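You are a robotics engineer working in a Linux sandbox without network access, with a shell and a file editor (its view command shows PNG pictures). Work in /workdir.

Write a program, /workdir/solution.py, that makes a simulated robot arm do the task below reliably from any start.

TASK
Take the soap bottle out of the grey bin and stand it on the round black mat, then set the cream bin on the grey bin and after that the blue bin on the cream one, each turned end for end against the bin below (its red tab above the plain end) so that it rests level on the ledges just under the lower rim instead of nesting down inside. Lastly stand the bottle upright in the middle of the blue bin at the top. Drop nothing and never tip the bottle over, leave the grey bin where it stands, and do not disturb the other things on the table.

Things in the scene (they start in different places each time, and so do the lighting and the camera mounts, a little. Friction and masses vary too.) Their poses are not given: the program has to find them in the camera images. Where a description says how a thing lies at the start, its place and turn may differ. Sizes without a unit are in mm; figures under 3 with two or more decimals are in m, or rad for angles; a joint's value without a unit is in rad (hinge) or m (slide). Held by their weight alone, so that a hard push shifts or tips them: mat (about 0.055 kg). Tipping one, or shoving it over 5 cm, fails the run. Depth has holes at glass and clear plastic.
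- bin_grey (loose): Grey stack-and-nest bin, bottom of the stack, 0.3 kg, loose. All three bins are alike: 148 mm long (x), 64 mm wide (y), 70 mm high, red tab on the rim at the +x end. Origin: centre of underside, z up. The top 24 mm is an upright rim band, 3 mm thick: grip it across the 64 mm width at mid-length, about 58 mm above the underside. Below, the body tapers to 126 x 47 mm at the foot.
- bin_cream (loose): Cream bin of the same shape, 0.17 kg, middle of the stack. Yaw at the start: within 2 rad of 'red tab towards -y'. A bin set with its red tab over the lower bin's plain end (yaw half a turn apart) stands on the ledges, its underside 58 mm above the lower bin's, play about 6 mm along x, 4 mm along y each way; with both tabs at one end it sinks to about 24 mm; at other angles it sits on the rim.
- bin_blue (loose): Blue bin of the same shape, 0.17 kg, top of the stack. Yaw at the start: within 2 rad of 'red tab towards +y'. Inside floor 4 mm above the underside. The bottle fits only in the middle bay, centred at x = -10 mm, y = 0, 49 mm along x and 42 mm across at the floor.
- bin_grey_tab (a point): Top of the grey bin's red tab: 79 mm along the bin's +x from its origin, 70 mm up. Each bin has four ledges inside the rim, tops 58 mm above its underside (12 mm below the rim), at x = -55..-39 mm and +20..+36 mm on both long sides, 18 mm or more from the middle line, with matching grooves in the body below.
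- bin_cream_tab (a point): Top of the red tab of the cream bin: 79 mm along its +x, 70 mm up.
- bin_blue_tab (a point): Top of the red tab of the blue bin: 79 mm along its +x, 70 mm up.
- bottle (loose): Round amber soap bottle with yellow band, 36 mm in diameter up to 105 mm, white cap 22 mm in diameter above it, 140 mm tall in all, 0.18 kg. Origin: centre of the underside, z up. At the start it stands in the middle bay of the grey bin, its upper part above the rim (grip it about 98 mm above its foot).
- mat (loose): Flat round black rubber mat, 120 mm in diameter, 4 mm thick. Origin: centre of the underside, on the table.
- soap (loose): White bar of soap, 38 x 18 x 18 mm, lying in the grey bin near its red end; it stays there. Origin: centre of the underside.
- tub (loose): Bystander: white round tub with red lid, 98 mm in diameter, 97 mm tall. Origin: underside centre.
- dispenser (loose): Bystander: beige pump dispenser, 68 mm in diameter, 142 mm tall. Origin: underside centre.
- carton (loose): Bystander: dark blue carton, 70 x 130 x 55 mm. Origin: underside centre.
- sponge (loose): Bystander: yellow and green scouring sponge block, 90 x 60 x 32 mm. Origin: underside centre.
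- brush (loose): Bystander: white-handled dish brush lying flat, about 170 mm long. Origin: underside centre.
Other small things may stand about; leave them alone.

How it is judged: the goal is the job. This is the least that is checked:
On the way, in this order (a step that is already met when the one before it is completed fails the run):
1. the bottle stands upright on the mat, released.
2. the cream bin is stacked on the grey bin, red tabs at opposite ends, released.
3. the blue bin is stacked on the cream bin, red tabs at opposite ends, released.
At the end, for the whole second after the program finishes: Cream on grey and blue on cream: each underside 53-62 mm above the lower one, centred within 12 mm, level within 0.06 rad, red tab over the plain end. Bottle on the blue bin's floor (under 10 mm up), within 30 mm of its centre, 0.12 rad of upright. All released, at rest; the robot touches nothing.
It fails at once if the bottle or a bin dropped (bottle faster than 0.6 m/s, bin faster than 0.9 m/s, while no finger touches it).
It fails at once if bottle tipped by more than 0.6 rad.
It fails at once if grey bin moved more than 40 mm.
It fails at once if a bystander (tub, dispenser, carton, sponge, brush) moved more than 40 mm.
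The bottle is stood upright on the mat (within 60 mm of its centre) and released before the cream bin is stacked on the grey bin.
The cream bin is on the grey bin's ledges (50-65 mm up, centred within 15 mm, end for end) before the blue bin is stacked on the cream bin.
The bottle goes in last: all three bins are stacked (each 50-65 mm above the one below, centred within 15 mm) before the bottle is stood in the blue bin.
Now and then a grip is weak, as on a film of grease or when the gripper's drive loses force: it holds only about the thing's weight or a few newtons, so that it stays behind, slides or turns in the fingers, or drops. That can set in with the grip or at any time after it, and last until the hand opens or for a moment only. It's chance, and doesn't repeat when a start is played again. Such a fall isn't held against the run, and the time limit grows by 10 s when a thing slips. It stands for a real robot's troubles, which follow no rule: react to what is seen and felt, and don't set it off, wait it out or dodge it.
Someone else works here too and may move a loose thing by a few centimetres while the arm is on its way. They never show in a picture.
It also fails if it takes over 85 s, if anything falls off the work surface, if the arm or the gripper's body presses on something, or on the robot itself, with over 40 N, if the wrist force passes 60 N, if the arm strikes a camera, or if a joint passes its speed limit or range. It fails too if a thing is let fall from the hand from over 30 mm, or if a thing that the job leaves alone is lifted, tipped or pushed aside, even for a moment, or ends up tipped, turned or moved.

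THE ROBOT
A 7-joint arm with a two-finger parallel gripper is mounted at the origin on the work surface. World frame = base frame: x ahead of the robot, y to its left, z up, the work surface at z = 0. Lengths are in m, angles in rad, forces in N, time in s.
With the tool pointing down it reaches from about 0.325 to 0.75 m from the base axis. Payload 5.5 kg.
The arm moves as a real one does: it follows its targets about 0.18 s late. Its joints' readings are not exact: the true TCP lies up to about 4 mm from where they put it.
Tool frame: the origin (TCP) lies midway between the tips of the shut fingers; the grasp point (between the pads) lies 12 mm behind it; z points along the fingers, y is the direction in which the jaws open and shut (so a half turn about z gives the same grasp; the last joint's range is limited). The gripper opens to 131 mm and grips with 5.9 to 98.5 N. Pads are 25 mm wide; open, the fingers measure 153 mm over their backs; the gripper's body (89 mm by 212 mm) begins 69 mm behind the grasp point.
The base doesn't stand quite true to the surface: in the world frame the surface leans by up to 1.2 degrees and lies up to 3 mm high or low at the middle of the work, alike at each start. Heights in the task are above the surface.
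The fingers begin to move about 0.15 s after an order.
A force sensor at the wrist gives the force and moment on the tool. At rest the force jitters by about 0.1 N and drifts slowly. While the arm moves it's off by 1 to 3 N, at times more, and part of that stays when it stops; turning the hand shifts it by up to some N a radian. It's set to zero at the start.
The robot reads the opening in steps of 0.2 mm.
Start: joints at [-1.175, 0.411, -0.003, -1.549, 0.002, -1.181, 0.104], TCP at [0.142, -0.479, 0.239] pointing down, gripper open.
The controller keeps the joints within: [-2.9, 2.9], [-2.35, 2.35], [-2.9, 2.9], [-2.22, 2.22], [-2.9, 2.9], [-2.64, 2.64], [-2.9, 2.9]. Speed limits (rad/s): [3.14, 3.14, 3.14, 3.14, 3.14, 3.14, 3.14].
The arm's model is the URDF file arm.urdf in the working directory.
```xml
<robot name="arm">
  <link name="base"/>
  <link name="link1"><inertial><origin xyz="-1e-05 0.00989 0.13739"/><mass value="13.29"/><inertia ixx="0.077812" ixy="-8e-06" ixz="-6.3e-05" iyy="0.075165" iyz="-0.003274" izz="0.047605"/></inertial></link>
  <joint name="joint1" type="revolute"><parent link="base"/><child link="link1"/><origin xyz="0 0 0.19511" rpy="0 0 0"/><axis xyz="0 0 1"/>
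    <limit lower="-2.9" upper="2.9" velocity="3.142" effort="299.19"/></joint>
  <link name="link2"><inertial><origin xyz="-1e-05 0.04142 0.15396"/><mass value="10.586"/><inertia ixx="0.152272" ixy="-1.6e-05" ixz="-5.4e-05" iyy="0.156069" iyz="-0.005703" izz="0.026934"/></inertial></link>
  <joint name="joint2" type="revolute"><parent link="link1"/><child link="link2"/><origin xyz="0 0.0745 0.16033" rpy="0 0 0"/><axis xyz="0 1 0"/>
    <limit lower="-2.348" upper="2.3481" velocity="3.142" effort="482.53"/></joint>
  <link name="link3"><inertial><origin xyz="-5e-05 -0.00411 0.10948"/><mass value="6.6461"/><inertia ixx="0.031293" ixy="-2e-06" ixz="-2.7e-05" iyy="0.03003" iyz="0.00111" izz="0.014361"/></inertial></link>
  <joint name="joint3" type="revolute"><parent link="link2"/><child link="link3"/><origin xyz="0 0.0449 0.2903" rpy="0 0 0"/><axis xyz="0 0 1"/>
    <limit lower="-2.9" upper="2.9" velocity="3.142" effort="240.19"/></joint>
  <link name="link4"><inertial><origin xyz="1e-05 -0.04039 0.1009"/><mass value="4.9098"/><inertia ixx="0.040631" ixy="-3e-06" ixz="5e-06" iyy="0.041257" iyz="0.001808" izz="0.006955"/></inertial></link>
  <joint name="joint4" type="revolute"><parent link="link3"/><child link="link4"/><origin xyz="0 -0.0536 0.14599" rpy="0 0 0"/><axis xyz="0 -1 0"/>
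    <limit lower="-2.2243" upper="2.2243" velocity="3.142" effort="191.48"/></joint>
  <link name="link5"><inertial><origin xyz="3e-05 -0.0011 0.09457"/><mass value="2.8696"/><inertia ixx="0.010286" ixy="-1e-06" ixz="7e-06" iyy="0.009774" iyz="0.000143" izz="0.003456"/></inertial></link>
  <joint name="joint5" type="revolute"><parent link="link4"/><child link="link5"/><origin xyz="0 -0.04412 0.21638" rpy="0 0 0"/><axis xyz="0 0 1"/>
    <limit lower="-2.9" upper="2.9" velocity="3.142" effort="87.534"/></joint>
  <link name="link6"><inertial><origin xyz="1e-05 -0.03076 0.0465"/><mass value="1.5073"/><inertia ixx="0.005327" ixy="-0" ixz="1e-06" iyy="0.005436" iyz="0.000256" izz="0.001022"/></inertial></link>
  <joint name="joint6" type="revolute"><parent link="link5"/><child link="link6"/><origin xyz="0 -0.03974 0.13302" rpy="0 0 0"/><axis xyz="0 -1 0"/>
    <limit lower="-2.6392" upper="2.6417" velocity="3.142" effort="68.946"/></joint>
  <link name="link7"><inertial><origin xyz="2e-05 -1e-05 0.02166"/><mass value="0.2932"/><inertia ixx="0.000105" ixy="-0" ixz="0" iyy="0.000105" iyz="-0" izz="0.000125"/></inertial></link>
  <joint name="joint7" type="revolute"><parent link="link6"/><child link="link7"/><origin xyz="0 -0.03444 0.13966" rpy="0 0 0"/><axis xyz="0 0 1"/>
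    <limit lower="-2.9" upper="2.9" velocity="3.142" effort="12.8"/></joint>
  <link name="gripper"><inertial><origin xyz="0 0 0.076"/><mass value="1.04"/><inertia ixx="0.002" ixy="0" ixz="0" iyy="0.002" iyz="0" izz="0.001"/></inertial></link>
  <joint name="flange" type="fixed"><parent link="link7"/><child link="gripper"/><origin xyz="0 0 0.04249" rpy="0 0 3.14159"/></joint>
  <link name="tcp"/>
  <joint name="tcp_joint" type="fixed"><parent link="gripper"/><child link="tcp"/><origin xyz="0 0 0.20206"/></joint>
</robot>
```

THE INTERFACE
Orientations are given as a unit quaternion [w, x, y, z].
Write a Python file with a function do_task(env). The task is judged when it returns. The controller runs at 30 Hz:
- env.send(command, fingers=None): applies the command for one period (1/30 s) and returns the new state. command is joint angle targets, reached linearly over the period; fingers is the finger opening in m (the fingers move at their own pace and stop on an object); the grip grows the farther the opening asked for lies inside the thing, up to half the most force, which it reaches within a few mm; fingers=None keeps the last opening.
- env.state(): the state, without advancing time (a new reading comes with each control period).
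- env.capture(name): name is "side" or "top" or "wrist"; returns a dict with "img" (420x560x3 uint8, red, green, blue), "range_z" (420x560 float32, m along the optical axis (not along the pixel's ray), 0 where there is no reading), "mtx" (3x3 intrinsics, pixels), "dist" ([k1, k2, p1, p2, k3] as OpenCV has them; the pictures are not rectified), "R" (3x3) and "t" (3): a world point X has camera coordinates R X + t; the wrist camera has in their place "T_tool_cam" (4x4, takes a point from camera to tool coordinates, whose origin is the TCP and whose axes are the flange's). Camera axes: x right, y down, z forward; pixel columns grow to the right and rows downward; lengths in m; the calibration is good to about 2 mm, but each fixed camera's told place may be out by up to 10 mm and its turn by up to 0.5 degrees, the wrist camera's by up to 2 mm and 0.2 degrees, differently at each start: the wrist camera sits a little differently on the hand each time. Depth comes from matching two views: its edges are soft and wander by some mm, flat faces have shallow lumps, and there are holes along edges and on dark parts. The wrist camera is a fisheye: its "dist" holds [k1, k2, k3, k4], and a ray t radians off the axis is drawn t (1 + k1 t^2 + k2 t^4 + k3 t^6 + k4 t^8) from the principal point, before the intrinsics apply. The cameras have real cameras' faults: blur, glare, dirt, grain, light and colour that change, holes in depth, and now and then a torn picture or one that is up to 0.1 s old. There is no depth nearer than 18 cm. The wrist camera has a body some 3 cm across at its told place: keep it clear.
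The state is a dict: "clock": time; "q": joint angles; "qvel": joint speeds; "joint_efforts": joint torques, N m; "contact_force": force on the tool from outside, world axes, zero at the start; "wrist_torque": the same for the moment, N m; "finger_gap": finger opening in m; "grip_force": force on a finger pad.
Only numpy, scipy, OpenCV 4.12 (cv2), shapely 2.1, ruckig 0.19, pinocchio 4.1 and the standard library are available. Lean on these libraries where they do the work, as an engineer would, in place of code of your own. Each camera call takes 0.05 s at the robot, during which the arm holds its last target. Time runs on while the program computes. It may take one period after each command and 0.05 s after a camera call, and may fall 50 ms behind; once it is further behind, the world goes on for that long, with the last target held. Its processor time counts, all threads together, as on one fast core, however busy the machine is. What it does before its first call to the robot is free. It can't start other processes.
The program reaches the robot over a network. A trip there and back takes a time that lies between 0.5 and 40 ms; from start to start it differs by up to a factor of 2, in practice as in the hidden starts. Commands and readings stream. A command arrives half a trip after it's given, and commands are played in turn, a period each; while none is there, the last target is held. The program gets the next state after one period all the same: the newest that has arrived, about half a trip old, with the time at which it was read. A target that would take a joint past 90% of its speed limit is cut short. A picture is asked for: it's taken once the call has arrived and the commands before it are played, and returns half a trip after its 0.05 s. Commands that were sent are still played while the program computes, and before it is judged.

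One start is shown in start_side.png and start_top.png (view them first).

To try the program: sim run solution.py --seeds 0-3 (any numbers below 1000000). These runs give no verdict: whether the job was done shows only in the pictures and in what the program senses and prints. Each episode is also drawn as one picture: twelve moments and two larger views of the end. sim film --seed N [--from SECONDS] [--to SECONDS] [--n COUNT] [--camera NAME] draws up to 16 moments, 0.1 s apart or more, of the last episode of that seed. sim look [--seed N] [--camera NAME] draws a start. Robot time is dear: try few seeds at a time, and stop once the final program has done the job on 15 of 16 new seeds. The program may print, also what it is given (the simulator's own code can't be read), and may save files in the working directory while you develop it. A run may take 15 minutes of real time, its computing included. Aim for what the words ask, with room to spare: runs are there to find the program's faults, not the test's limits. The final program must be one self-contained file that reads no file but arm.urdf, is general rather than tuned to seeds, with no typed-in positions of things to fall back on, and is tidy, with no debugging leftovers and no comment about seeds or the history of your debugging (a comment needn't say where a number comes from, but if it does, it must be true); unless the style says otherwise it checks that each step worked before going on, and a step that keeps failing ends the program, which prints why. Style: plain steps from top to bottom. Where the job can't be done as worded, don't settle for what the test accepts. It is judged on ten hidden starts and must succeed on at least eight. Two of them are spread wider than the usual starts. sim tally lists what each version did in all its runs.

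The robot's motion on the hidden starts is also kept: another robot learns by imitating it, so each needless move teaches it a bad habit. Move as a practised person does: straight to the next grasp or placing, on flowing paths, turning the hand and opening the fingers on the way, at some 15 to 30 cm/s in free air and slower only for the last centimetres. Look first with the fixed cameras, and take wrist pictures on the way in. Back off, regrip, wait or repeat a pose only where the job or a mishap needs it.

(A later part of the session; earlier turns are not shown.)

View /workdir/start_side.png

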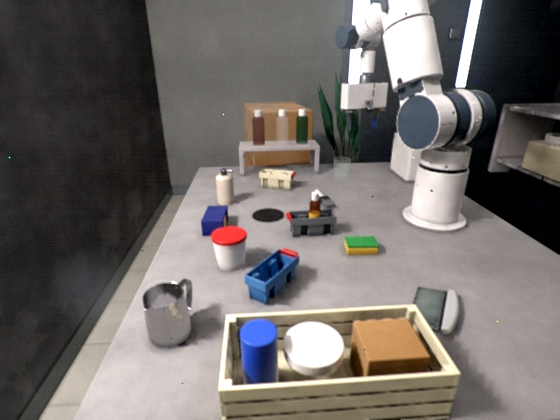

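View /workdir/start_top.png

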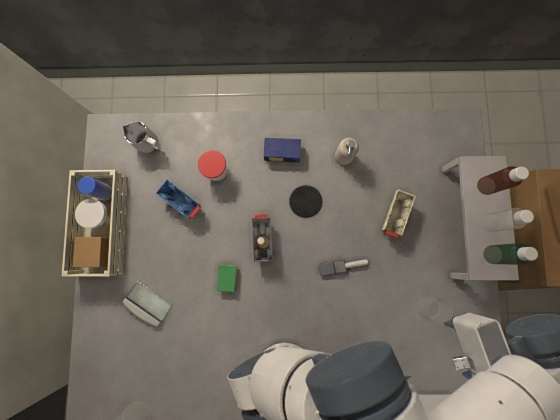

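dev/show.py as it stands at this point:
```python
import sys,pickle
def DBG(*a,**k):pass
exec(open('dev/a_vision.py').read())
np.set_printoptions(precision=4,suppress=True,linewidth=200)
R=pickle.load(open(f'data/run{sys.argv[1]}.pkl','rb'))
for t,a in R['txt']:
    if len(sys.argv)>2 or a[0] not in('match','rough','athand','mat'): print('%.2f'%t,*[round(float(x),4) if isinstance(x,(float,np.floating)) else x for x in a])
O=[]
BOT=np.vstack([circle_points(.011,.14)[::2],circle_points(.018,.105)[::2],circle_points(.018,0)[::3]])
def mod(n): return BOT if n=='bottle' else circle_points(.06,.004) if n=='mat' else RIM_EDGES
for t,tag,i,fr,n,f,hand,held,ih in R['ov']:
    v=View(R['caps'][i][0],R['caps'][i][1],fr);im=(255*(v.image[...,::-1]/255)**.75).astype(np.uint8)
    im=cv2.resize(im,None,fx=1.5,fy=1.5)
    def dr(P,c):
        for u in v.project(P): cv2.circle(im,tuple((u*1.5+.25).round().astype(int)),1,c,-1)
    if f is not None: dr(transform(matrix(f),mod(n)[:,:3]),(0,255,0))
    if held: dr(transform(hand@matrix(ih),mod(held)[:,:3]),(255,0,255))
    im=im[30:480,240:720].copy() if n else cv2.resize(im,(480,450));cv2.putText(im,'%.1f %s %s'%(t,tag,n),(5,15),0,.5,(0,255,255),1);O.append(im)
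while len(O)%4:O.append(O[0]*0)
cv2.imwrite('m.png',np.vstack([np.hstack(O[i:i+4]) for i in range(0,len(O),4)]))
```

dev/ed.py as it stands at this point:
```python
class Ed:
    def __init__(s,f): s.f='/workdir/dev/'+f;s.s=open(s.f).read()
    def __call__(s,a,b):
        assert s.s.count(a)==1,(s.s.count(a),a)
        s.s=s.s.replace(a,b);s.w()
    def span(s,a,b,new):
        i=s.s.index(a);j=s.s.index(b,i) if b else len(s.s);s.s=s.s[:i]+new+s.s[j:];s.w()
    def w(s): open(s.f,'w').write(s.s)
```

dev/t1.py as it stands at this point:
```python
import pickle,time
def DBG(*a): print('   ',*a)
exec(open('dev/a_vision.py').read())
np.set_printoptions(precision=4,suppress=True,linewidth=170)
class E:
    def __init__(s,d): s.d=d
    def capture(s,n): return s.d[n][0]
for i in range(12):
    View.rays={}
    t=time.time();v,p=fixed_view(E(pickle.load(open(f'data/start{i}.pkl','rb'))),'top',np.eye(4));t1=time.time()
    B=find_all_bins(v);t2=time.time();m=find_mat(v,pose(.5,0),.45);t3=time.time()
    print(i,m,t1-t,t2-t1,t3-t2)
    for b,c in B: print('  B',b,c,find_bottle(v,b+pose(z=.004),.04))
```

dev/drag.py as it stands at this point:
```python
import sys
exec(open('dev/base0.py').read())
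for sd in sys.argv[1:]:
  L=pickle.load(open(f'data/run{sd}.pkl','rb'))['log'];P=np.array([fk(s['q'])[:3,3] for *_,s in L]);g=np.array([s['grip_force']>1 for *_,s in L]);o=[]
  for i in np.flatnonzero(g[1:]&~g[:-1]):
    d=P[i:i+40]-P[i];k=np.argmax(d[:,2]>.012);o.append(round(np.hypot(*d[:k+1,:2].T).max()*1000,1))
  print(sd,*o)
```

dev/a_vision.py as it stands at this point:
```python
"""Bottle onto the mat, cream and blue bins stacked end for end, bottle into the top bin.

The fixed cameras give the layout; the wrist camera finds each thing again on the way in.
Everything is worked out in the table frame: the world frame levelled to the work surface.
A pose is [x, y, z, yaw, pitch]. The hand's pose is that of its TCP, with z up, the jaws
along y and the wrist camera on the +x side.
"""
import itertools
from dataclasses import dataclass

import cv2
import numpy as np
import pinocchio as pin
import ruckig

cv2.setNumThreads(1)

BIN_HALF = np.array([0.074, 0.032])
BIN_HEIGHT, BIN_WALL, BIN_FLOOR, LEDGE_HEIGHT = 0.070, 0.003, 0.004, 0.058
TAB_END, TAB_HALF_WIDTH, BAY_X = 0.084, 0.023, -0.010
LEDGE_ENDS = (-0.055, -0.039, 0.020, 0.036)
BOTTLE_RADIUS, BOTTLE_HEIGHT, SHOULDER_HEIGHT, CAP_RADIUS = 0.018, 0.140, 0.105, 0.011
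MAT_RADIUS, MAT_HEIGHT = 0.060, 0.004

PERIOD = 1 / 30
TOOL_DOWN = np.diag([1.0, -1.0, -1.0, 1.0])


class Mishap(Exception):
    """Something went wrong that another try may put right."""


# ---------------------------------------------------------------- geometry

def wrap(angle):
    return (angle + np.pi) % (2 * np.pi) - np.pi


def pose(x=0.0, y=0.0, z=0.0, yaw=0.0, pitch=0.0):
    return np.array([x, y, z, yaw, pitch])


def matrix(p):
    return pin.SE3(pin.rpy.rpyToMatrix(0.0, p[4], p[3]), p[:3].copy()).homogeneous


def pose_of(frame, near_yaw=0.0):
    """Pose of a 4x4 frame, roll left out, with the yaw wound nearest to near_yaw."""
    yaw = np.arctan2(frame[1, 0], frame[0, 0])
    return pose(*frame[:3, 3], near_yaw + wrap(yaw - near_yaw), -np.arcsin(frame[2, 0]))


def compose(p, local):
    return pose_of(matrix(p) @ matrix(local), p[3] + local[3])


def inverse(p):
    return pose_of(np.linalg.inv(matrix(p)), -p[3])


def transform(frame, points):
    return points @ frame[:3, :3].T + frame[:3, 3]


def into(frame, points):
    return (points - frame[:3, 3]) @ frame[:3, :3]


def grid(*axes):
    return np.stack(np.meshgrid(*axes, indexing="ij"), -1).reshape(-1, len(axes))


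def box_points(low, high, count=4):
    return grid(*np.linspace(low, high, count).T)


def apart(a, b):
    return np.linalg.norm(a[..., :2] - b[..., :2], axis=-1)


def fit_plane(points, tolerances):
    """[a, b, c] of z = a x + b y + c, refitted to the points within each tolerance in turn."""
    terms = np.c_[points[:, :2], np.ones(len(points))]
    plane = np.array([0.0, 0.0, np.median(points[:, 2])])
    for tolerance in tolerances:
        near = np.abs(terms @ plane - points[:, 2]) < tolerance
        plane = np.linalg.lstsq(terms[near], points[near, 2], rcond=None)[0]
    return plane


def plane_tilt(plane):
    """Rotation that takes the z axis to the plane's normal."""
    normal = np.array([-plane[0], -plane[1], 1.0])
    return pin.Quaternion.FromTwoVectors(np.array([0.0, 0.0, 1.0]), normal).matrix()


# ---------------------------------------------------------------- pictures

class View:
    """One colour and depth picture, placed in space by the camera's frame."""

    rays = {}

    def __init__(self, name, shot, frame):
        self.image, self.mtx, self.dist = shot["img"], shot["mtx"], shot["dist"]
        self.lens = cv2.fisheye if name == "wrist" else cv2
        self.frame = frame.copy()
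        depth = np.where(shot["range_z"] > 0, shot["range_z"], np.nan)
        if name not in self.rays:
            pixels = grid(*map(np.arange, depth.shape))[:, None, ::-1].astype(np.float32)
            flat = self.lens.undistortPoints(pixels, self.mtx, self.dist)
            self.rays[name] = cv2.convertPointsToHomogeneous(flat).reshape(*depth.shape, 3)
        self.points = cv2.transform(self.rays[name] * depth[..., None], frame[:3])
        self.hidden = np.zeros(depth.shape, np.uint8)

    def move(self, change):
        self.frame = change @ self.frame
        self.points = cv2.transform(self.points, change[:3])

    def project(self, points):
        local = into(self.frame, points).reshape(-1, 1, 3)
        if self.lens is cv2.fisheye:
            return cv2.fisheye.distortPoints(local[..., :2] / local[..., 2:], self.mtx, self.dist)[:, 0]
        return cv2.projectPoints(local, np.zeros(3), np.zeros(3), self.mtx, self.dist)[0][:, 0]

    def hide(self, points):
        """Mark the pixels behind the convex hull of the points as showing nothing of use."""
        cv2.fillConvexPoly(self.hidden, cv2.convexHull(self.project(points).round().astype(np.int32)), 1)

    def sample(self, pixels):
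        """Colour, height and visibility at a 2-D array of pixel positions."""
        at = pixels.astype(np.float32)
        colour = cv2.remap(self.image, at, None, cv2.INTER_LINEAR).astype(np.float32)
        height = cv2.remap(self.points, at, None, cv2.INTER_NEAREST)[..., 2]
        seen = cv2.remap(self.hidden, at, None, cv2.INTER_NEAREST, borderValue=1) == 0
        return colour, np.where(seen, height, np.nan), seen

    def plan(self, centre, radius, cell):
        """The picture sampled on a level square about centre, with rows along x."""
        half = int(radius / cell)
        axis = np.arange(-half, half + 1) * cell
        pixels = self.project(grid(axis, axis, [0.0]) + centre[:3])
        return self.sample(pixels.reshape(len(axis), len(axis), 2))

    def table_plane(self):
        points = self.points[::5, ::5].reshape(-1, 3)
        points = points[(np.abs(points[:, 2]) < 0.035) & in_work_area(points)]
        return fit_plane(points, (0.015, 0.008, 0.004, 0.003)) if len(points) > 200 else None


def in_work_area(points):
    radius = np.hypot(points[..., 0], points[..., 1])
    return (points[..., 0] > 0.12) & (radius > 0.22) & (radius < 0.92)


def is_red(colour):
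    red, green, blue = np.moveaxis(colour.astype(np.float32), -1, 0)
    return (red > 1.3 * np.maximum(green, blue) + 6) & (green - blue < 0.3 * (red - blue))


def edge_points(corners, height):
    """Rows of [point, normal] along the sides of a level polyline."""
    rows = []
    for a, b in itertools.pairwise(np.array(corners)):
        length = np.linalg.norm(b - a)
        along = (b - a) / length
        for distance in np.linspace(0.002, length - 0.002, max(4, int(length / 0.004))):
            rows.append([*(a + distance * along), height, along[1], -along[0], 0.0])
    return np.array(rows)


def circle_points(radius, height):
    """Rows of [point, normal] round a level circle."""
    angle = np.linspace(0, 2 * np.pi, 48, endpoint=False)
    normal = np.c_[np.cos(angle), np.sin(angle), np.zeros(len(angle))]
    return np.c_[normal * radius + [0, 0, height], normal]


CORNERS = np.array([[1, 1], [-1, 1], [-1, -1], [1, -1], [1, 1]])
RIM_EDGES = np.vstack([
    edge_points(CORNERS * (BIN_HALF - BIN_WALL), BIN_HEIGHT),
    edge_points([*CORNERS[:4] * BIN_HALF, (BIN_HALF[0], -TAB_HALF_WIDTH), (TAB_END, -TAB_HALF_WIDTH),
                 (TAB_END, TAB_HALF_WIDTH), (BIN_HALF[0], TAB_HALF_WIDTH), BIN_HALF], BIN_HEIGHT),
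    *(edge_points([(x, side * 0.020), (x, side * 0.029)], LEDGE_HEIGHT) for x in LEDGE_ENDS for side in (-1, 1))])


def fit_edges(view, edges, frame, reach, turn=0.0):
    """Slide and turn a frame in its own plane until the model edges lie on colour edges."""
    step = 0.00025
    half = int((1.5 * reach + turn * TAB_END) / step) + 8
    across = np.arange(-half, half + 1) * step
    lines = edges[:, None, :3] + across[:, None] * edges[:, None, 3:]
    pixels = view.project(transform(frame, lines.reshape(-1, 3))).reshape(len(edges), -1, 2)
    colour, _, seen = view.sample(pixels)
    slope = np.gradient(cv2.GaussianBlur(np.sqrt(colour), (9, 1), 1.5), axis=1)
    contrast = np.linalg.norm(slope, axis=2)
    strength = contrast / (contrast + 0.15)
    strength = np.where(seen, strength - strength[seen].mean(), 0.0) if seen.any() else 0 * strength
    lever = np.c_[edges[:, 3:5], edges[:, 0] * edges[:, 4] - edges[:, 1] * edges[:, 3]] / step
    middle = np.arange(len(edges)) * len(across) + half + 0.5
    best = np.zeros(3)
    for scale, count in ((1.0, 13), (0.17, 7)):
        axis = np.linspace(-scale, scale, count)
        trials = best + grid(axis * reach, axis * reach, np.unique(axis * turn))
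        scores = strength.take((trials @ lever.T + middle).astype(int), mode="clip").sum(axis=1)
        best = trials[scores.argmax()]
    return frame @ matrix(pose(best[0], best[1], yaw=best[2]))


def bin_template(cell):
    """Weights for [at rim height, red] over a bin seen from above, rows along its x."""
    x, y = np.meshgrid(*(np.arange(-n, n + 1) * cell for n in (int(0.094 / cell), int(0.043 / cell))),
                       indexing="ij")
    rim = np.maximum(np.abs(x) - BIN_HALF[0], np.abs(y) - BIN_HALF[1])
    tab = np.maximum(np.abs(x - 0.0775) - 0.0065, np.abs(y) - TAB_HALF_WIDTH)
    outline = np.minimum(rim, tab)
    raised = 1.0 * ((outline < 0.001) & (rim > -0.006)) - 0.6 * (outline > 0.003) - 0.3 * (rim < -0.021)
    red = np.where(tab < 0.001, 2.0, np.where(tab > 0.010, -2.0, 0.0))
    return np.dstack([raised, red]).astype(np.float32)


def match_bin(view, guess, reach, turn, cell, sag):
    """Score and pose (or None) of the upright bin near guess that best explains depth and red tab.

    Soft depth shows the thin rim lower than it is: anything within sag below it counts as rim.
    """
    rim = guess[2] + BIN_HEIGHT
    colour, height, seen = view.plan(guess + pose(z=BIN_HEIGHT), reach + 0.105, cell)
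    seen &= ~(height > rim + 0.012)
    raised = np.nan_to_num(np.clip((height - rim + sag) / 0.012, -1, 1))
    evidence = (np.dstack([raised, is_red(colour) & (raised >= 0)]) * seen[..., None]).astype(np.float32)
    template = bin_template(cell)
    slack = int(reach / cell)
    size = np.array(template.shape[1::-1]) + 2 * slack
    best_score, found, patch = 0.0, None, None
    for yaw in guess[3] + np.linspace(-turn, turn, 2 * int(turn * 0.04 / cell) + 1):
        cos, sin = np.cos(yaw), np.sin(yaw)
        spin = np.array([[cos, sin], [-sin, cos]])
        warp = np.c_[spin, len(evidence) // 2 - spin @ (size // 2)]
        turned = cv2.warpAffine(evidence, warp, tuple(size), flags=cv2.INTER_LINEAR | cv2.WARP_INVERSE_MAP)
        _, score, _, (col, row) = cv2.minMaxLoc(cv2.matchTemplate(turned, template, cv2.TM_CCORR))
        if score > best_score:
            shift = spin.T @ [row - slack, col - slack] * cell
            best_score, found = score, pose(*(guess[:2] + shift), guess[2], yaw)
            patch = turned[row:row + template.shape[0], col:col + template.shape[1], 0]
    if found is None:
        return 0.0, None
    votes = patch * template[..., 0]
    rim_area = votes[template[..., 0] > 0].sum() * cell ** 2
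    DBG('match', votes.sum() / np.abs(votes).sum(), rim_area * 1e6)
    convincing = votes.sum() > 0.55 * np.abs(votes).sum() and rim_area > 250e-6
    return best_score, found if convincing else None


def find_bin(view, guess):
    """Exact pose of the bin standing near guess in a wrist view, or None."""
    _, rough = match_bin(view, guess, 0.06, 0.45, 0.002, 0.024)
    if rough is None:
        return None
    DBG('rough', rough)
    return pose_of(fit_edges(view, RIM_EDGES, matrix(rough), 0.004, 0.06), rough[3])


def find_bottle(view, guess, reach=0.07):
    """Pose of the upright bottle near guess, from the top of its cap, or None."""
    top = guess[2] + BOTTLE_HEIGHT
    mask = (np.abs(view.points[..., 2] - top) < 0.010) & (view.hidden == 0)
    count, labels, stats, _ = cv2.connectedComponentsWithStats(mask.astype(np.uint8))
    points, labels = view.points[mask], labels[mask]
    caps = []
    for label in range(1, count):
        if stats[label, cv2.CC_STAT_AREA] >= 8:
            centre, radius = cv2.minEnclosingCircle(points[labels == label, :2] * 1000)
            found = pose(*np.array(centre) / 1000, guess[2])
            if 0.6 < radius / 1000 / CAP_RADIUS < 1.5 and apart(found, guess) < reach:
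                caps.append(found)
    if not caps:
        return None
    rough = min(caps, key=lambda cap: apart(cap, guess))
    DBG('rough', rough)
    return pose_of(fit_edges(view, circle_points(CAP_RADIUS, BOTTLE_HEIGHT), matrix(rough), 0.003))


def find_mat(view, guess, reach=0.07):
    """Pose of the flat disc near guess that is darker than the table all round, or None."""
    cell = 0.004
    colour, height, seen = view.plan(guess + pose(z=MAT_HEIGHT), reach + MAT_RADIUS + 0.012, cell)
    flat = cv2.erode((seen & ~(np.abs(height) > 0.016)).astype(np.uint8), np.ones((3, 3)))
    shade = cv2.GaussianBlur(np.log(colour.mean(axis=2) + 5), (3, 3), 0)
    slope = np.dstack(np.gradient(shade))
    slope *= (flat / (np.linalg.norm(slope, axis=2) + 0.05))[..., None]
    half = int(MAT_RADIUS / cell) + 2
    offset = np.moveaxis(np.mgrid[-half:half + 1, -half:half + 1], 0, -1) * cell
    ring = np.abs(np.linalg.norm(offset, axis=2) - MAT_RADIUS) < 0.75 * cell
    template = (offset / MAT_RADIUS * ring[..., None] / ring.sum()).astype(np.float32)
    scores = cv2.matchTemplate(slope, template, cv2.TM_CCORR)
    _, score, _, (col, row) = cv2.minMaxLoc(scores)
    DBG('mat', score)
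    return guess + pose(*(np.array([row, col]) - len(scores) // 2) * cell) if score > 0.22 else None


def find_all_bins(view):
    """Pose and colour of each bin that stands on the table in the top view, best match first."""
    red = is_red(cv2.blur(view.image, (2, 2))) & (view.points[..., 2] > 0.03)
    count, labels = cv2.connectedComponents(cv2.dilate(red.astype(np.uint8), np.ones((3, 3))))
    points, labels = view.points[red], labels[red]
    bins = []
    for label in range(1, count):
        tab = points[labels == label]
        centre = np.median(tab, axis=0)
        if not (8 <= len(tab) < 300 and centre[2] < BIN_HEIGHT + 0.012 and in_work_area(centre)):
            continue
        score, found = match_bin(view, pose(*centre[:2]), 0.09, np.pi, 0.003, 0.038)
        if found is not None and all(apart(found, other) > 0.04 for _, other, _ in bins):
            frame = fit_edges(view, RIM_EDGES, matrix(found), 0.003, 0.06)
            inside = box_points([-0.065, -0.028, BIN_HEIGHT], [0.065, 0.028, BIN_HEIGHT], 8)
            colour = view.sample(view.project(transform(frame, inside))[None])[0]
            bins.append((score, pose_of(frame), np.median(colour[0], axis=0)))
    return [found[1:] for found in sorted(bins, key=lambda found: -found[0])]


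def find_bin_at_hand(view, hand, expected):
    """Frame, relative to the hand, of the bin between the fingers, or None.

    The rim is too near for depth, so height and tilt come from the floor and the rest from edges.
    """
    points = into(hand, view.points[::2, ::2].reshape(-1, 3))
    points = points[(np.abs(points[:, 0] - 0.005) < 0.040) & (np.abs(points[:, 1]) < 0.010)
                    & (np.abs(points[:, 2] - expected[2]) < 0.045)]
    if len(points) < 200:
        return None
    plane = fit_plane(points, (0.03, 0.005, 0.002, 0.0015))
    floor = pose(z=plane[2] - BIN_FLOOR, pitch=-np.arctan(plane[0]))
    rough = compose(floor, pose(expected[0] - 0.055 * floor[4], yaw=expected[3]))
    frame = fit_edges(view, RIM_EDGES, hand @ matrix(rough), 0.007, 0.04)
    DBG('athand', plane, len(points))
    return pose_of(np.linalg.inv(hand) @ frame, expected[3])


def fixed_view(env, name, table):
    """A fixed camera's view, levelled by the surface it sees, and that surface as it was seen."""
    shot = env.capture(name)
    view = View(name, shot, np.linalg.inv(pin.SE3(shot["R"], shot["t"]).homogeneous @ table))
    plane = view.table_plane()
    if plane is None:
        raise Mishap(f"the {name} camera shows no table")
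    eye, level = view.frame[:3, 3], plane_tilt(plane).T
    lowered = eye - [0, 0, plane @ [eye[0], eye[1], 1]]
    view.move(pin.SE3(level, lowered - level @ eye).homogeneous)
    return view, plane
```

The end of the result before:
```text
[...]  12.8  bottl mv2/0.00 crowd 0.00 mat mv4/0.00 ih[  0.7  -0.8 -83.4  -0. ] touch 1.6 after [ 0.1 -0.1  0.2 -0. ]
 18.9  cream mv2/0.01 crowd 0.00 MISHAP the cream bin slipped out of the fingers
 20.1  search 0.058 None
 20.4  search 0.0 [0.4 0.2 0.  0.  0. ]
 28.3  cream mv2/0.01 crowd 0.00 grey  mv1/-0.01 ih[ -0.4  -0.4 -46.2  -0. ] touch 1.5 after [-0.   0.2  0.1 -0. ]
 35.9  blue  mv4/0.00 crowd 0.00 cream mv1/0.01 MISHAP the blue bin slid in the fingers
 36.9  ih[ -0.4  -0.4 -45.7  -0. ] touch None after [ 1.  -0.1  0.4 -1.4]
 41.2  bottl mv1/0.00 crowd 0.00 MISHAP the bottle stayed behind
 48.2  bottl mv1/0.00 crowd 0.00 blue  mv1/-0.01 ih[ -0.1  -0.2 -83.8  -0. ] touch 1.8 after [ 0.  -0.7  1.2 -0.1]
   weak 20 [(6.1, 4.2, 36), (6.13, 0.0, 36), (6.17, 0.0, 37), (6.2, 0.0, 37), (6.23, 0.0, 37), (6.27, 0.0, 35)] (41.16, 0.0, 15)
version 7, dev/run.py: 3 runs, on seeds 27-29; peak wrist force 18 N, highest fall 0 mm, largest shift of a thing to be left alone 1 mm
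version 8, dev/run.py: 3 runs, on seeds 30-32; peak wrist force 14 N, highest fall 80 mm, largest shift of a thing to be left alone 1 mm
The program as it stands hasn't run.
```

```bash
cd /workdir; python3 dev/show.py 28 v | awk '$1>17 && $1<23'; python3 -c "
import cv2;i=cv2.imread('m.png');cv2.imwrite('m3.png',i[900:2250])"; python3 dev/show.py 30 >/dev/null;python3 -c "
import cv2;i=cv2.imread('m.png');cv2.imwrite('m2.png',i[900:1800])"
```

View /workdir/m3.png

View /workdir/m2.png

```text
18.17 athand [-0.0049  0.0053 -0.0418] 914 0.9967
18.17 match 0.8772 488.5208
18.17 rough [ 0.6116  0.1652  0.     -2.9376  0.    ]
18.17 sight grey bin [ 0.6104  0.1602  0.     -2.8674 -0.    ] 0.0042 [ 0.      0.0008 -0.0458  0.0001  0.    ]
18.34 athand [-0.0023  0.0103 -0.0418] 913 0.9956
18.34 match 0.859 475.2744
18.34 rough [ 0.6116  0.1652  0.     -2.9376  0.    ]
18.34 sight grey bin [ 0.6085  0.1618  0.     -2.8674 -0.    ] 0.0038 [ 0.0004  0.0004 -0.0458  0.0067 -0.    ]
18.52 athand [-0.0054  0.0041 -0.0417] 917 0.9967
18.52 match 0.9484 650.1498
18.52 rough [ 0.61    0.1639  0.     -2.8876  0.    ]
18.52 sight grey bin [ 0.6099  0.1591  0.     -2.8308 -0.    ] 0.0041 [ 0.0004  0.0008 -0.0457  0.0001  0.    ]
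18.75 athand [-0.0039  0.0083 -0.0418] 914 1.0
18.75 match 0.9512 697.6893
18.75 rough [ 0.6105  0.162   0.     -2.8876  0.    ]
18.75 sight grey bin [ 0.6105  0.1585  0.     -2.8174 -0.    ] 0.0041 [ 0.0004  0.0008 -0.0458  0.0003 -0.    ]
18.75 moved grey bin [ 0.0127  0.035   0.      0.0202 -0.    ]
20.15 placed [0.6104 0.1577 0.1031 0.3239 0.    ] 0.0126
20.15 athand [-0.009   0.0072 -0.0418] 913 0.9978
20.15 after cream bin [-0.0007 -0.0009  0.0111 -0.0028 -0.0001]
20.32 athand [-0.0162  0.0103 -0.0417] 912 0.9967
20.32 after cream bin [ 0.0009 -0.0008  0.0094 -0.0012 -0.002 ]
20.50 athand [-0.0044  0.0025 -0.0418] 913 0.9989
20.50 after cream bin [ 0.001  -0.0008  0.011  -0.0031 -0.003 ]
21.95 athand [-0.0069  0.001  -0.0418] 916 0.9978
21.95 match 0.9869 499.1149
21.95 rough [ 0.614   0.1557  0.     -2.7174  0.    ]
21.95 sight grey bin [ 0.6142  0.1546  0.     -2.7376 -0.    ] 0.004 [ 0.0004  0.0012 -0.0458 -0.0108  0.    ]
22.12 athand [-0.0066  0.0028 -0.0418] 901 0.9978
22.12 match 0.9845 534.62
22.12 rough [ 0.6131  0.1574  0.     -2.7674  0.    ]
22.12 sight grey bin [ 0.6144  0.1548  0.     -2.7306 -0.    ] 0.0039 [ 0.      0.0008 -0.0458 -0.004   0.    ]
22.12 moved grey bin [ 0.0039 -0.0037  0.      0.0868  0.    ]
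```

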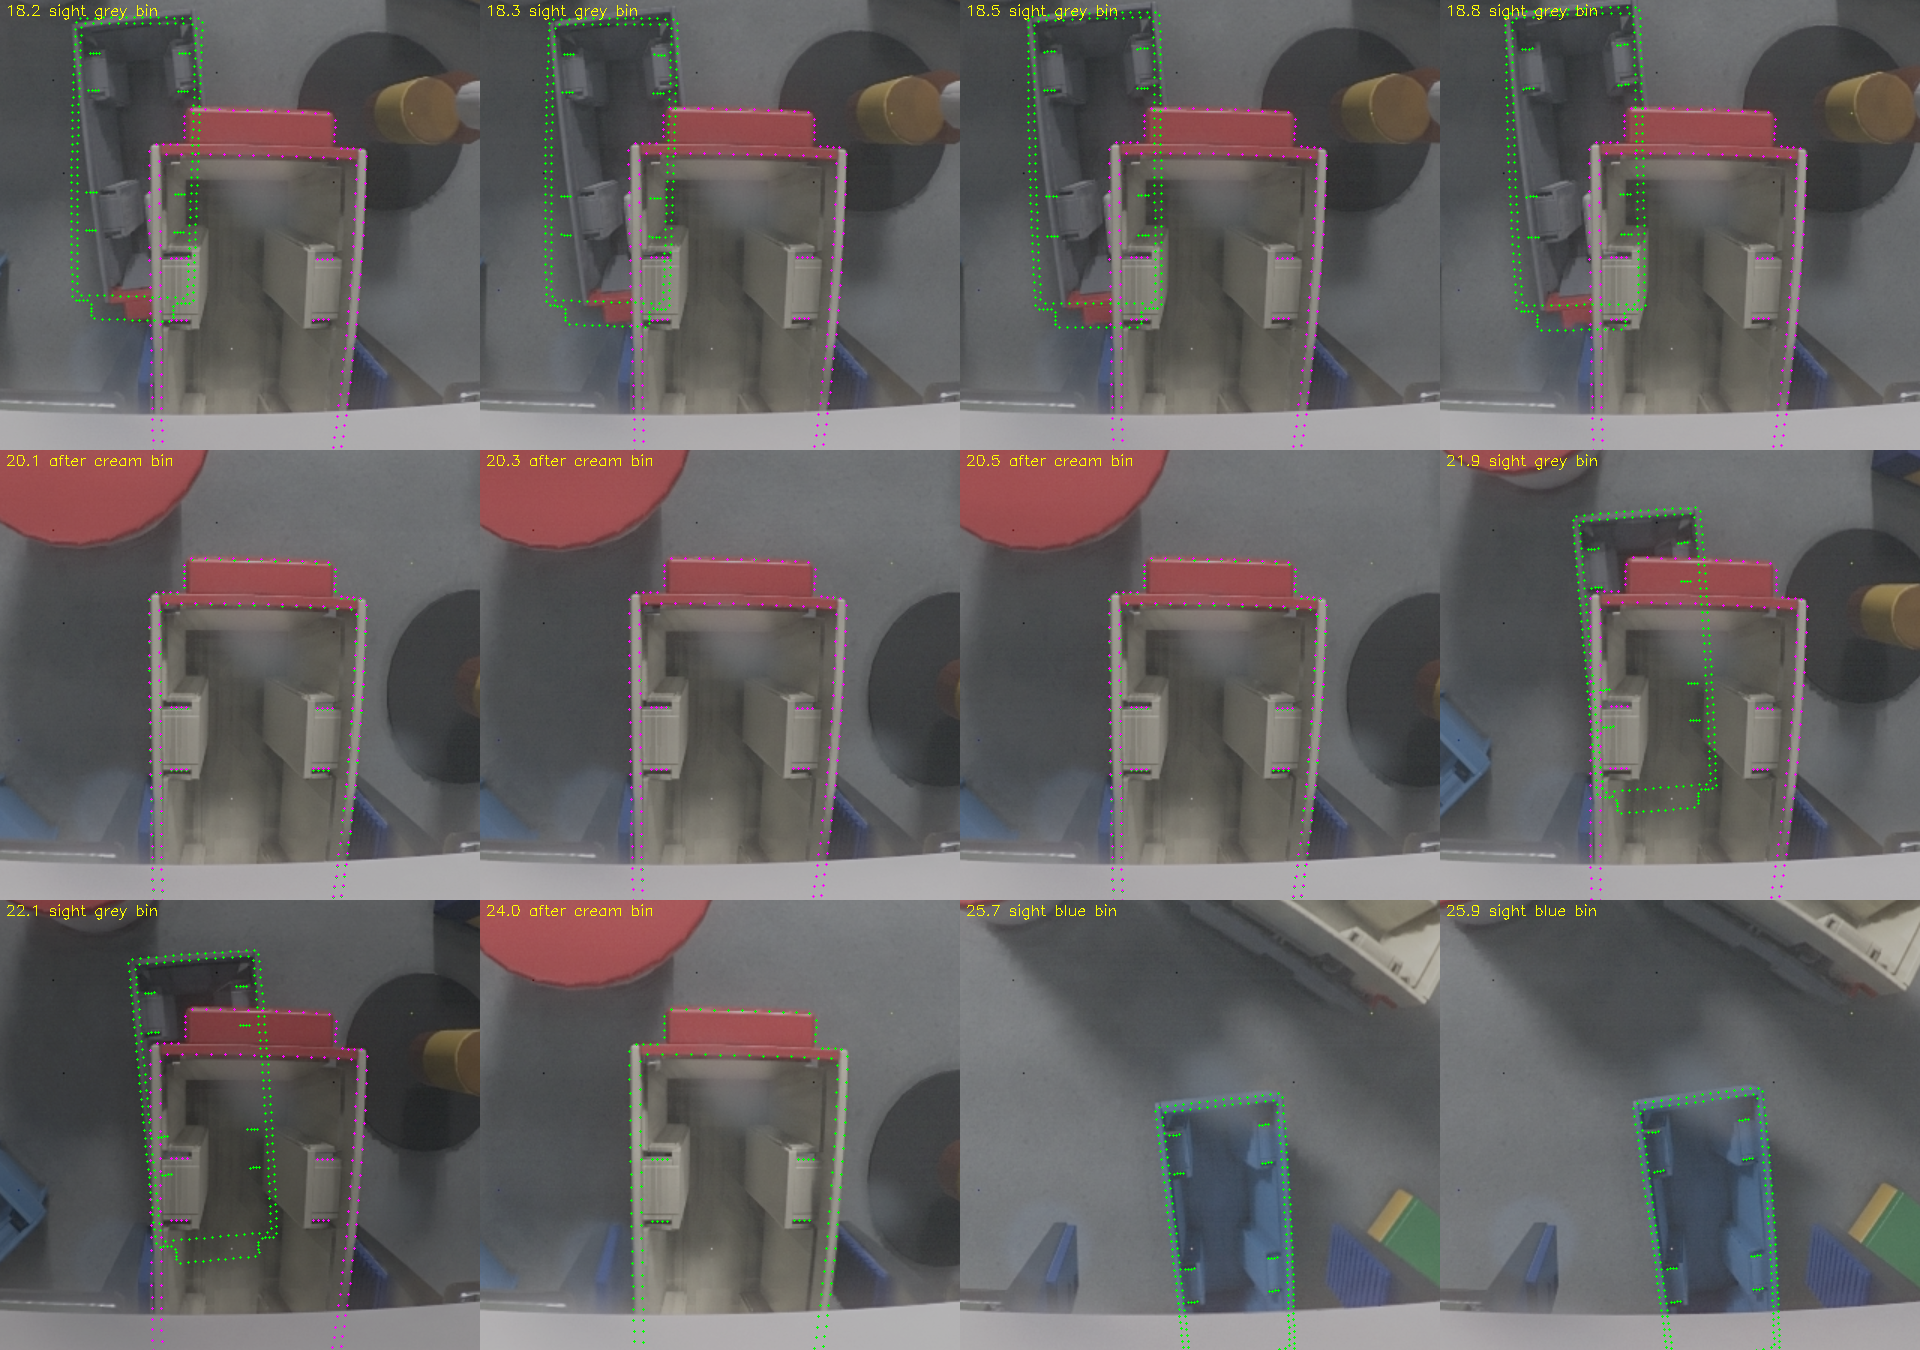

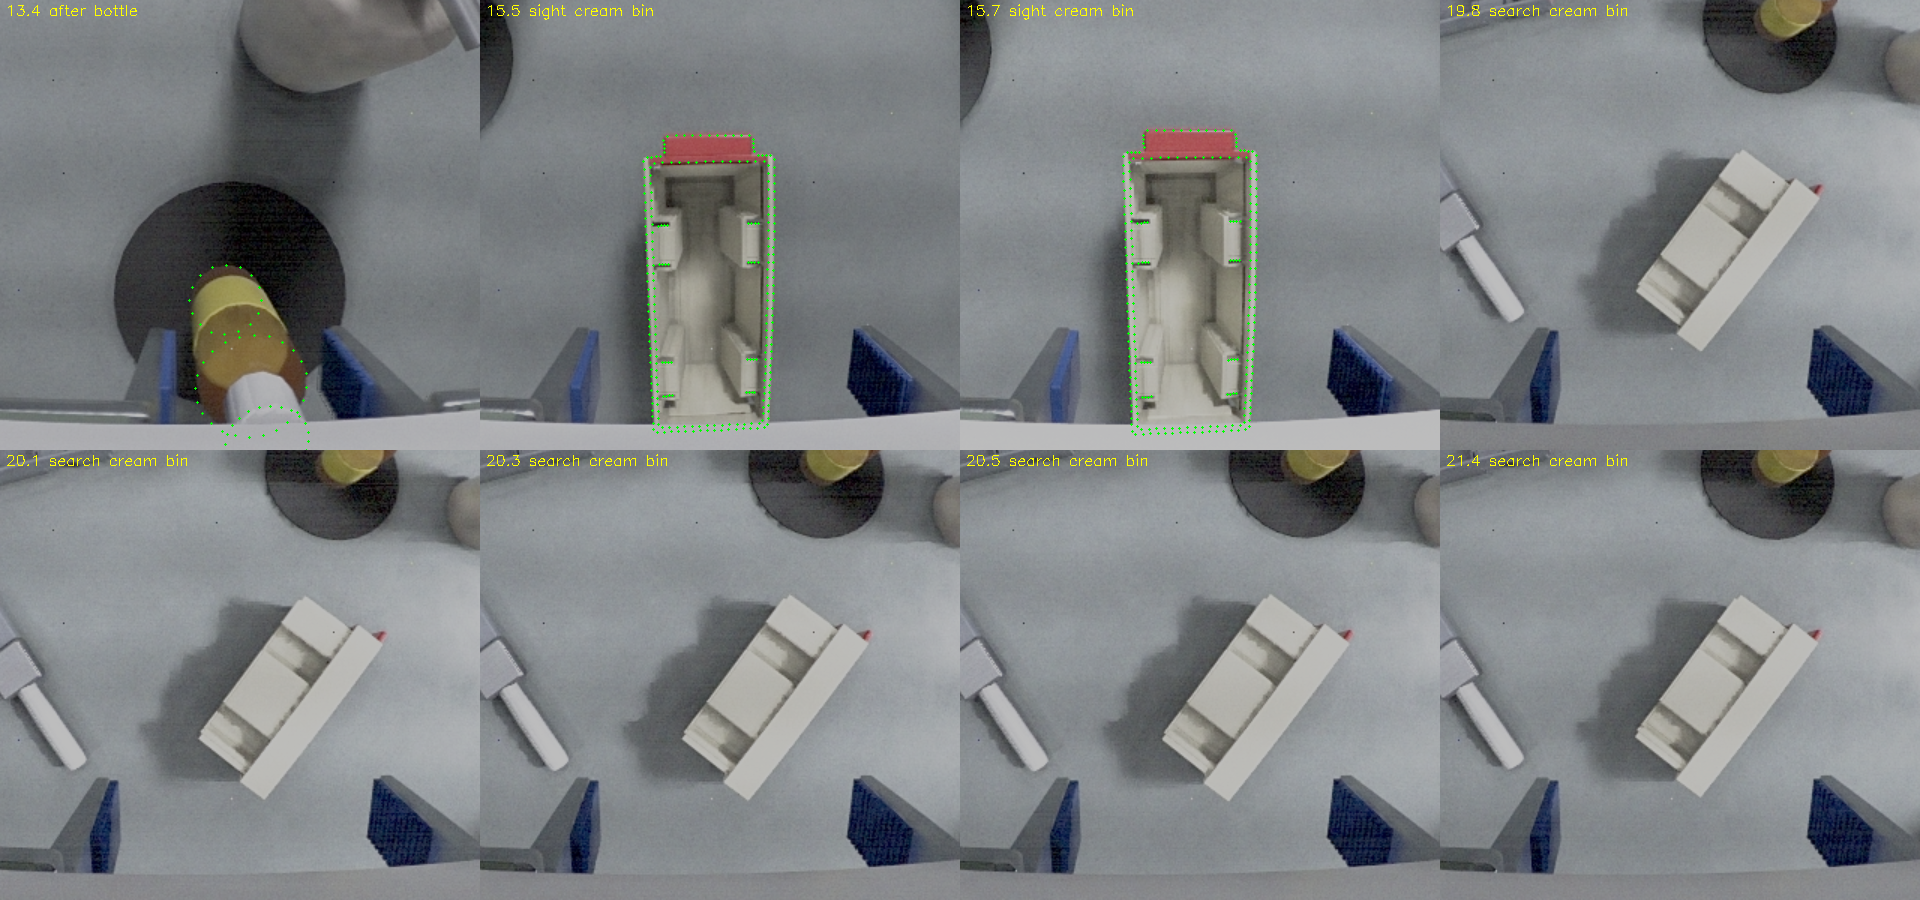

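```bash
cd /workdir; cat > dev/t7.py <<'E'
import sys,pickle,time,glob
def DBG(*a,**k):pass
exec(open('dev/a_vision.py').read())
np.set_printoptions(precision=1,suppress=True,linewidth=200)
rng=np.random.default_rng(0);E={};TT=[]
for sd in [*range(2,30),31,32]:
    R=pickle.load(open(f'data/run{sd}.pkl','rb'));ref={}
    for t,tag,i,fr,n,f,hand,held,ih in R['ov']:
        if tag=='sight' and f is not None: ref[n,held]=f
    for t,tag,i,fr,n,f,hand,held,ih in R['ov']:
        if tag!='sight' or 'bin' not in n or (not held and sd in(8,12,19,31,32)): continue
        v=View('wrist',R['caps'][i][1],fr);hg=R['caps'][i][3]['finger_gap']/2
        v.hide(transform(hand, box_points([-0.06, -0.106, 0.081], [0.023, 0.106, 0.081], 6)))
        for s in(-1,1): v.hide(transform(hand, box_points([-0.014, s*hg, 0], [0.014, s*(hg + 0.013), 0.08])))
        if held: v.hide(transform(hand@matrix(ih),1.02*(box_points([-.018,-.018,0],[.018,.018,.14]) if held=='bottle' else box_points([-.074,-.032,0],[.084,.032,.07]))))
        r=ref[n,held];t0=time.time();g=find_bin(v,r+rng.uniform(-1,1,5)*[.02,.02,0,.2,0]);TT.append(time.time()-t0)
        if g is None: print(sd,t,n,'none');continue
        e=compose(inverse(r),g)[[0,1,3]]*1000;E.setdefault((n,held),[]).append(e)
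        if abs(e[:2]).max()>2.5 or abs(e[2])>30: print(sd,round(t,1),n,held,e)
for k,e in E.items(): print(k,len(e),np.mean(e,0),np.std(e,0))
print(np.mean(TT))
E
python3 dev/t7.py; PYTHONPATH=dev python3 - <<'E'
from ed import Ed
R=Ed('a_vision.py')
R.span("def fit_edges","def bin_template",'''def fit_edges(view, edges, frame, reach, turn=0.0, pivot=0.0):
    """Slide a frame in its own plane, and turn it about x = pivot, until the model edges lie on colour edges."""
    edges, frame = edges - [pivot, 0, 0, 0, 0, 0], frame @ matrix(pose(pivot))
    step, swing = 0.0003, turn * np.abs(edges[:, 0]).max()
    half = int((1.5 * reach + swing) / step) + 10
    across = np.arange(-half, half + 1) * step
    knots = edges[:, None, :3] + across[[0, half, -1], None] * edges[:, None, 3:]
    knots = view.project(transform(frame, knots.reshape(-1, 3))).reshape(-1, 3, 2)
    parabola = np.vander(across / across[-1], 3) @ np.linalg.inv(np.vander([-1, 0, 1]))
    colour, _, seen = view.sample(parabola @ knots)
    slope = np.gradient(cv2.GaussianBlur(np.sqrt(colour), (9, 1), 1.3), axis=1)
    contrast = np.linalg.norm(slope, axis=2)
    strength = contrast / (contrast + 0.15)
    strength = (strength - (strength * seen).sum() / max(seen.sum(), 1)) * seen
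    lever = np.c_[edges[:, 3:5], edges[:, 0] * edges[:, 4] - edges[:, 1] * edges[:, 3]] / step
    middle = np.arange(len(edges)) * len(across) + half + 0.5
    used, best = seen.any(axis=1), np.zeros(3)
    for spans, spacing in (((reach, reach, swing), 0.001), ((0.001, 0.001, min(swing, 0.001)), 0.00025)):
        trials = grid(*(np.linspace(-span, span, 2 * round(span / spacing) + 1) for span in spans))
        trials = best + trials * [1, 1, turn / max(swing, step)]
        scores = strength.take((trials @ lever[used].T + middle[used]).astype(int), mode="clip").sum(axis=1)
        best = trials[scores.argmax()]
    return frame @ matrix(pose(best[0], best[1], yaw=best[2])) @ matrix(pose(-pivot))


''')
R('''    return pose_of(fit_edges(view, RIM_EDGES, matrix(rough), 0.004, 0.06), rough[3])''',
'''    # Past a load, depth shows only the end below the camera, which leaves the yaw to the edges.
    near_end = np.clip(into(matrix(rough), view.frame[:3, 3])[0], -0.06, 0.06)
    return pose_of(fit_edges(view, RIM_EDGES, matrix(rough), 0.004, 0.22, np.copysign(0.06, near_end)), rough[3])''')
R("near_end = np.clip(into(matrix(rough), view.frame[:3, 3])[0], -0.06, 0.06)","near_end = np.copysign(0.06, -view.frame[:3, 1] @ matrix(rough)[:3, 0])")
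R("np.copysign(0.06, near_end))","near_end)")
E
echo; python3 dev/t7.py
```

```text
2 16.8 grey bin cream bin [ 0.3  2.9 -3.5]
3 33.7 blue bin bottle [ 0.6 -2.5 -4.3]
11 15.3 grey bin cream bin [ 2.7  0.  -2.5]
11 15.5 grey bin cream bin [ 2.9  0.2 -0.7]
12 16.1 grey bin cream bin [ 2.8 -0.3  4.7]
13 17.6 grey bin cream bin [-2.7  0.1 -6.1]
14 15.2 grey bin cream bin [  0.6   3.5 -10.9]
16 16.7 grey bin cream bin [-2.9 -0.6 -0.6]
20 15.6 grey bin cream bin [-0.3 -1.6 30.4]
20 15.8 grey bin cream bin [ 0.  -1.4 33.5]
21 16.7 grey bin cream bin [3.1 0.1 2.2]
22 15.9 grey bin cream bin [-2.7 -0.4 -3.9]
23 16.2 grey bin cream bin [2.6 2.8 8.1]
23 16.4 grey bin cream bin [2.5 2.6 3.3]
24 17.1 grey bin cream bin [ 3.1 -1.1 15.6]
27 25.9 cream bin blue bin [ 1.1 -2.5 28.5]
27 26.0 cream bin blue bin [ 0.9 -1.8 32.7]
27 26.2 cream bin blue bin [ 0.7 -2.3 36.5]
28 18.2 grey bin cream bin [  -0.2   -8.9 -174.8]
28 18.3 grey bin cream bin [   3.1   -6.4 -138.3]
28 18.5 grey bin cream bin [   1.9   -6.5 -114.7]
28 18.8 grey bin cream bin [   2.4   -6.6 -111.6]
28 29.6083 cream bin none
28 29.7833 cream bin none
28 29.9583 cream bin none
28 30.1417 cream bin none
28 30.3167 cream bin none
28 40.9 blue bin bottle [-0.2  3.2  7.2]
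29 12.4 cream bin None [ 0.1  4.1 -0.3]
29 27.9 cream bin blue bin [   0.6    8.1 -127.9]
('cream bin', None) 51 [0.1 0.  0.2] [0.2 0.6 2.8]
('grey bin', 'cream bin') 71 [ 0.3 -0.3 -5.8] [ 1.3  1.9 33.5]
('blue bin', None) 50 [ 0.1 -0.  -0.3] [0.3 0.3 2.9]
('cream bin', 'blue bin') 63 [ 0.1 -0.   0.3] [ 0.4  1.2 18.4]
('blue bin', 'bottle') 61 [ 0.1 -0.   0.2] [0.5 0.6 4.3]
0.03932203961369207

11 15.3 grey bin cream bin [ 2.9 -0.  -2.4]
14 15.4 grey bin cream bin [ 0.2  2.5 -9.9]
20 15.8 grey bin cream bin [ 0.4 -1.4 36.3]
21 16.5 grey bin cream bin [ 3.1  0.6 31.1]
22 15.9 grey bin cream bin [-2.9 -0.4 -3.8]
23 16.2 grey bin cream bin [2.5 2.7 6.1]
23 16.4 grey bin cream bin [-0.6  2.6  4.1]
23 16.6 grey bin cream bin [-0.   2.6  6.1]
24 12.5 cream bin None [-0.1 -3.3 -1.2]
26 16.2 grey bin cream bin [-0.2 -1.4 35.9]
27 25.9 cream bin blue bin [ 1.  -2.7 33.2]
27 26.0 cream bin blue bin [ 0.8 -2.  33.2]
27 26.2 cream bin blue bin [ 0.9 -2.6 43.1]
28 29.6083 cream bin none
28 29.7833 cream bin none
28 29.9583 cream bin none
28 30.1417 cream bin none
28 30.3167 cream bin none
28 40.9 blue bin bottle [-0.1  3.4 11.1]
29 12.2 cream bin None [ 0.2  4.  13.2]
29 12.4 cream bin None [-0.2  3.3  2.5]
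29 22.5 blue bin None [ 2.6  0.  -2.2]
('cream bin', None) 51 [0.1 0.  0.8] [0.2 0.9 3.1]
('grey bin', 'cream bin') 71 [-0.   0.1  2. ] [ 0.9  0.8 10.7]
('blue bin', None) 50 [ 0.1  0.  -0.3] [0.4 0.3 4.1]
('cream bin', 'blue bin') 63 [ 0.  -0.2  3.3] [0.4 0.7 9.7]
('blue bin', 'bottle') 61 [0.1 0.  0.3] [0.5 0.6 5.3]
0.0443139028707612
```

```bash
cd /workdir; cp dev/a_vision.py dev/a_bak.txt; python3 - <<'E'
s=open('dev/t7.py').read()
s=s.replace("        if abs(e[:2])","        G.setdefault((sd,n,held),[]).append(e)\n        if 0 and abs(e[:2])").replace("E={};","E={};G={};")
s+='''
n=0
for k,e in G.items():
    e=np.array(e)
    if (np.ptp(e,axis=0)>[2.2,2.2,25]).any() or (abs(e[-1])>[2,2,25]).any(): print(k,*e);n+=1
print(n)
'''
open('dev/t7.py','w').write(s.replace("print(sd,t,n,'none');",""))
E
python3 dev/t7.py;PYTHONPATH=dev python3 - <<'E'
from ed import Ed
R=Ed('a_vision.py')
R("edge_points(CORNERS * (BIN","edge_points(CORNERS[::-1] * (BIN")
R("*(edge_points([(x, side * 0.019), (x, side * 0.028)], LEDGE_HEIGHT) for x in LEDGE_ENDS for side in (-1, 1))])",
"""*(edge_points([(x, y - facing * 0.0045), (x, y + facing * 0.0045)], LEDGE_HEIGHT)
      for x, facing in zip(LEDGE_ENDS, (-1, 1, -1, 1)) for y in (-0.0235, 0.0235))])""")
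R("    strength = contrast / (contrast + 0.15)\n","""    falling = slope.sum(axis=2) < 0  # normals point off the top faces, which are mostly the brighter side
    strength = contrast / (contrast + 0.15) * np.where(falling, 1.0, 0.6)
""")
E
echo; python3 dev/t7.py
```

```text
20 15.8 grey bin cream bin [ 0.4 -1.4 36.3]
21 16.5 grey bin cream bin [ 3.1  0.6 31.1]
26 16.2 grey bin cream bin [-0.2 -1.4 35.9]
27 25.9 cream bin blue bin [ 1.  -2.7 33.2]
27 26.0 cream bin blue bin [ 0.8 -2.  33.2]
27 26.2 cream bin blue bin [ 0.9 -2.6 43.1]
('cream bin', None) 51 [0.1 0.  0.8] [0.2 0.9 3.1]
('grey bin', 'cream bin') 71 [-0.   0.1  2. ] [ 0.9  0.8 10.7]
('blue bin', None) 50 [ 0.1  0.  -0.3] [0.4 0.3 4.1]
('cream bin', 'blue bin') 63 [ 0.  -0.2  3.3] [0.4 0.7 9.7]
('blue bin', 'bottle') 61 [0.1 0.  0.3] [0.5 0.6 5.3]
0.04110794764420519
(3, 'blue bin', 'bottle') [ 0.6 -2.2 -4.7] [-0.2  0.1  4.1] [ 0.6 -0.   0.4]
(11, 'grey bin', 'cream bin') [ 2.9 -0.  -2.4] [-0.1 -0.  -3. ] [-0.1 -0.1 -2.6] [ 0.  -0.   0.7]
(13, 'grey bin', 'cream bin') [-2.4  0.2 -5.4] [-0.   0.1  1.2]
(14, 'grey bin', 'cream bin') [  0.3   0.5 -10. ] [ 0.2  2.5 -9.9]
(15, 'grey bin', 'cream bin') [ 0.1 -0.1  5.9] [ 0.4  0.9 29.6]
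(16, 'grey bin', 'cream bin') [-2.5 -0.   3.4] [ 0.4 -0.6 -2.6] [-2.1 -0.1  0.5]
(20, 'grey bin', 'cream bin') [-0.1 -1.8 28.4] [ 0.4 -1.4 36.3]
(21, 'grey bin', 'cream bin') [ 3.1  0.6 31.1] [ 0.  -1.4 29. ]
(22, 'grey bin', 'cream bin') [-2.9 -0.4 -3.8] [-0.8 -0.3  4.3] [ 0.1 -0.2 -5.4]
(23, 'grey bin', 'cream bin') [2.5 2.7 6.1] [-0.6  2.6  4.1] [-0.   2.6  6.1]
(24, 'cream bin', None) [-0.1 -0.1 -2.7] [-0.1 -3.3 -1.2]
(26, 'grey bin', 'cream bin') [-0.2 -1.4 35.9] [-0.3  0.7  7.3] [ 0.   0.  -0.5]
(27, 'cream bin', 'blue bin') [ 1.  -2.7 33.2] [ 0.8 -2.  33.2] [ 0.9 -2.6 43.1]
(28, 'blue bin', 'bottle') [-0.1  3.4 11.1] [2.4 0.  1.7]
(29, 'cream bin', None) [ 0.2  4.  13.2] [-0.2  3.3  2.5] [ 0.1 -0.1  0.8]
(29, 'blue bin', None) [ 0.4 -0.8 -0.3] [ 2.6  0.  -2.2]
(29, 'cream bin', 'blue bin') [-0.4 -1.5 26.6] [-0.   0.3  0.2] [0.2 0.1 2.7]
17

20 15.8 grey bin cream bin [ 0.4 -1.4 36.3]
21 16.7 grey bin cream bin [ 0.8 -1.4 32.5]
('cream bin', None) 51 [-0.1 -0.   0.2] [0.3 0.2 3.3]
('grey bin', 'cream bin') 71 [-0.7 -0.   0.9] [1.2 1.  9.9]
('blue bin', None) 50 [-0.  -0.  -0.2] [0.4 0.4 4.6]
('cream bin', 'blue bin') 63 [-0.3 -0.1  2.7] [0.6 0.5 7.7]
('blue bin', 'bottle') 61 [-0.1  0.1  1.1] [0.5 0.8 8.3]
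0.041668781014375905
(2, 'grey bin', 'cream bin') [-0.4  2.6 -8.2] [-0.4  2.9  0.2]
(9, 'grey bin', 'cream bin') [-2.9 -0.5 -9.4] [-3.4 -0.1 -1.1]
(10, 'grey bin', 'cream bin') [-2.8 -0.4 -6.6] [-3.4  0.4  3.6]
(11, 'blue bin', 'bottle') [-0.8  0.   1.8] [-2.7  0.8 14.3]
(13, 'grey bin', 'cream bin') [-2.4  0.2 -5.4] [-2.3  0.3 -0.6]
(13, 'blue bin', 'bottle') [ 0.1 -0.3 -0.9] [ 0.   1.4 24.1]
(14, 'grey bin', 'cream bin') [ -0.3   3.7 -11.8] [-0.3  2.7  3.2]
(15, 'grey bin', 'cream bin') [-2.9 -0.2  5.9] [-2.6  0.6 12.4]
(16, 'grey bin', 'cream bin') [-2.5 -0.   3.4] [-3.1 -0.7  0.8] [-2.1 -0.2  4. ]
(20, 'grey bin', 'cream bin') [-0.1 -1.8 28.4] [ 0.4 -1.4 36.3]
(21, 'grey bin', 'cream bin') [ 0.1 -2.2  8.7] [ 0.8 -1.4 32.5]
(22, 'grey bin', 'cream bin') [-2.9 -0.4 -3.8] [-3.1 -0.3 -2.5] [-3.1  0.1 -3.6]
(28, 'blue bin', 'bottle') [-0.4  3.7 16.3] [-0.2  3.7 18.9]
(29, 'cream bin', 'blue bin') [-0.9 -1.2 22.8] [-0.5  0.3  0.2] [ 0.4 -1.5 25.4]
(31, 'grey bin', 'cream bin') [-2.  -1.4 16.8] [-2.2 -1.9 12.4]
15
```

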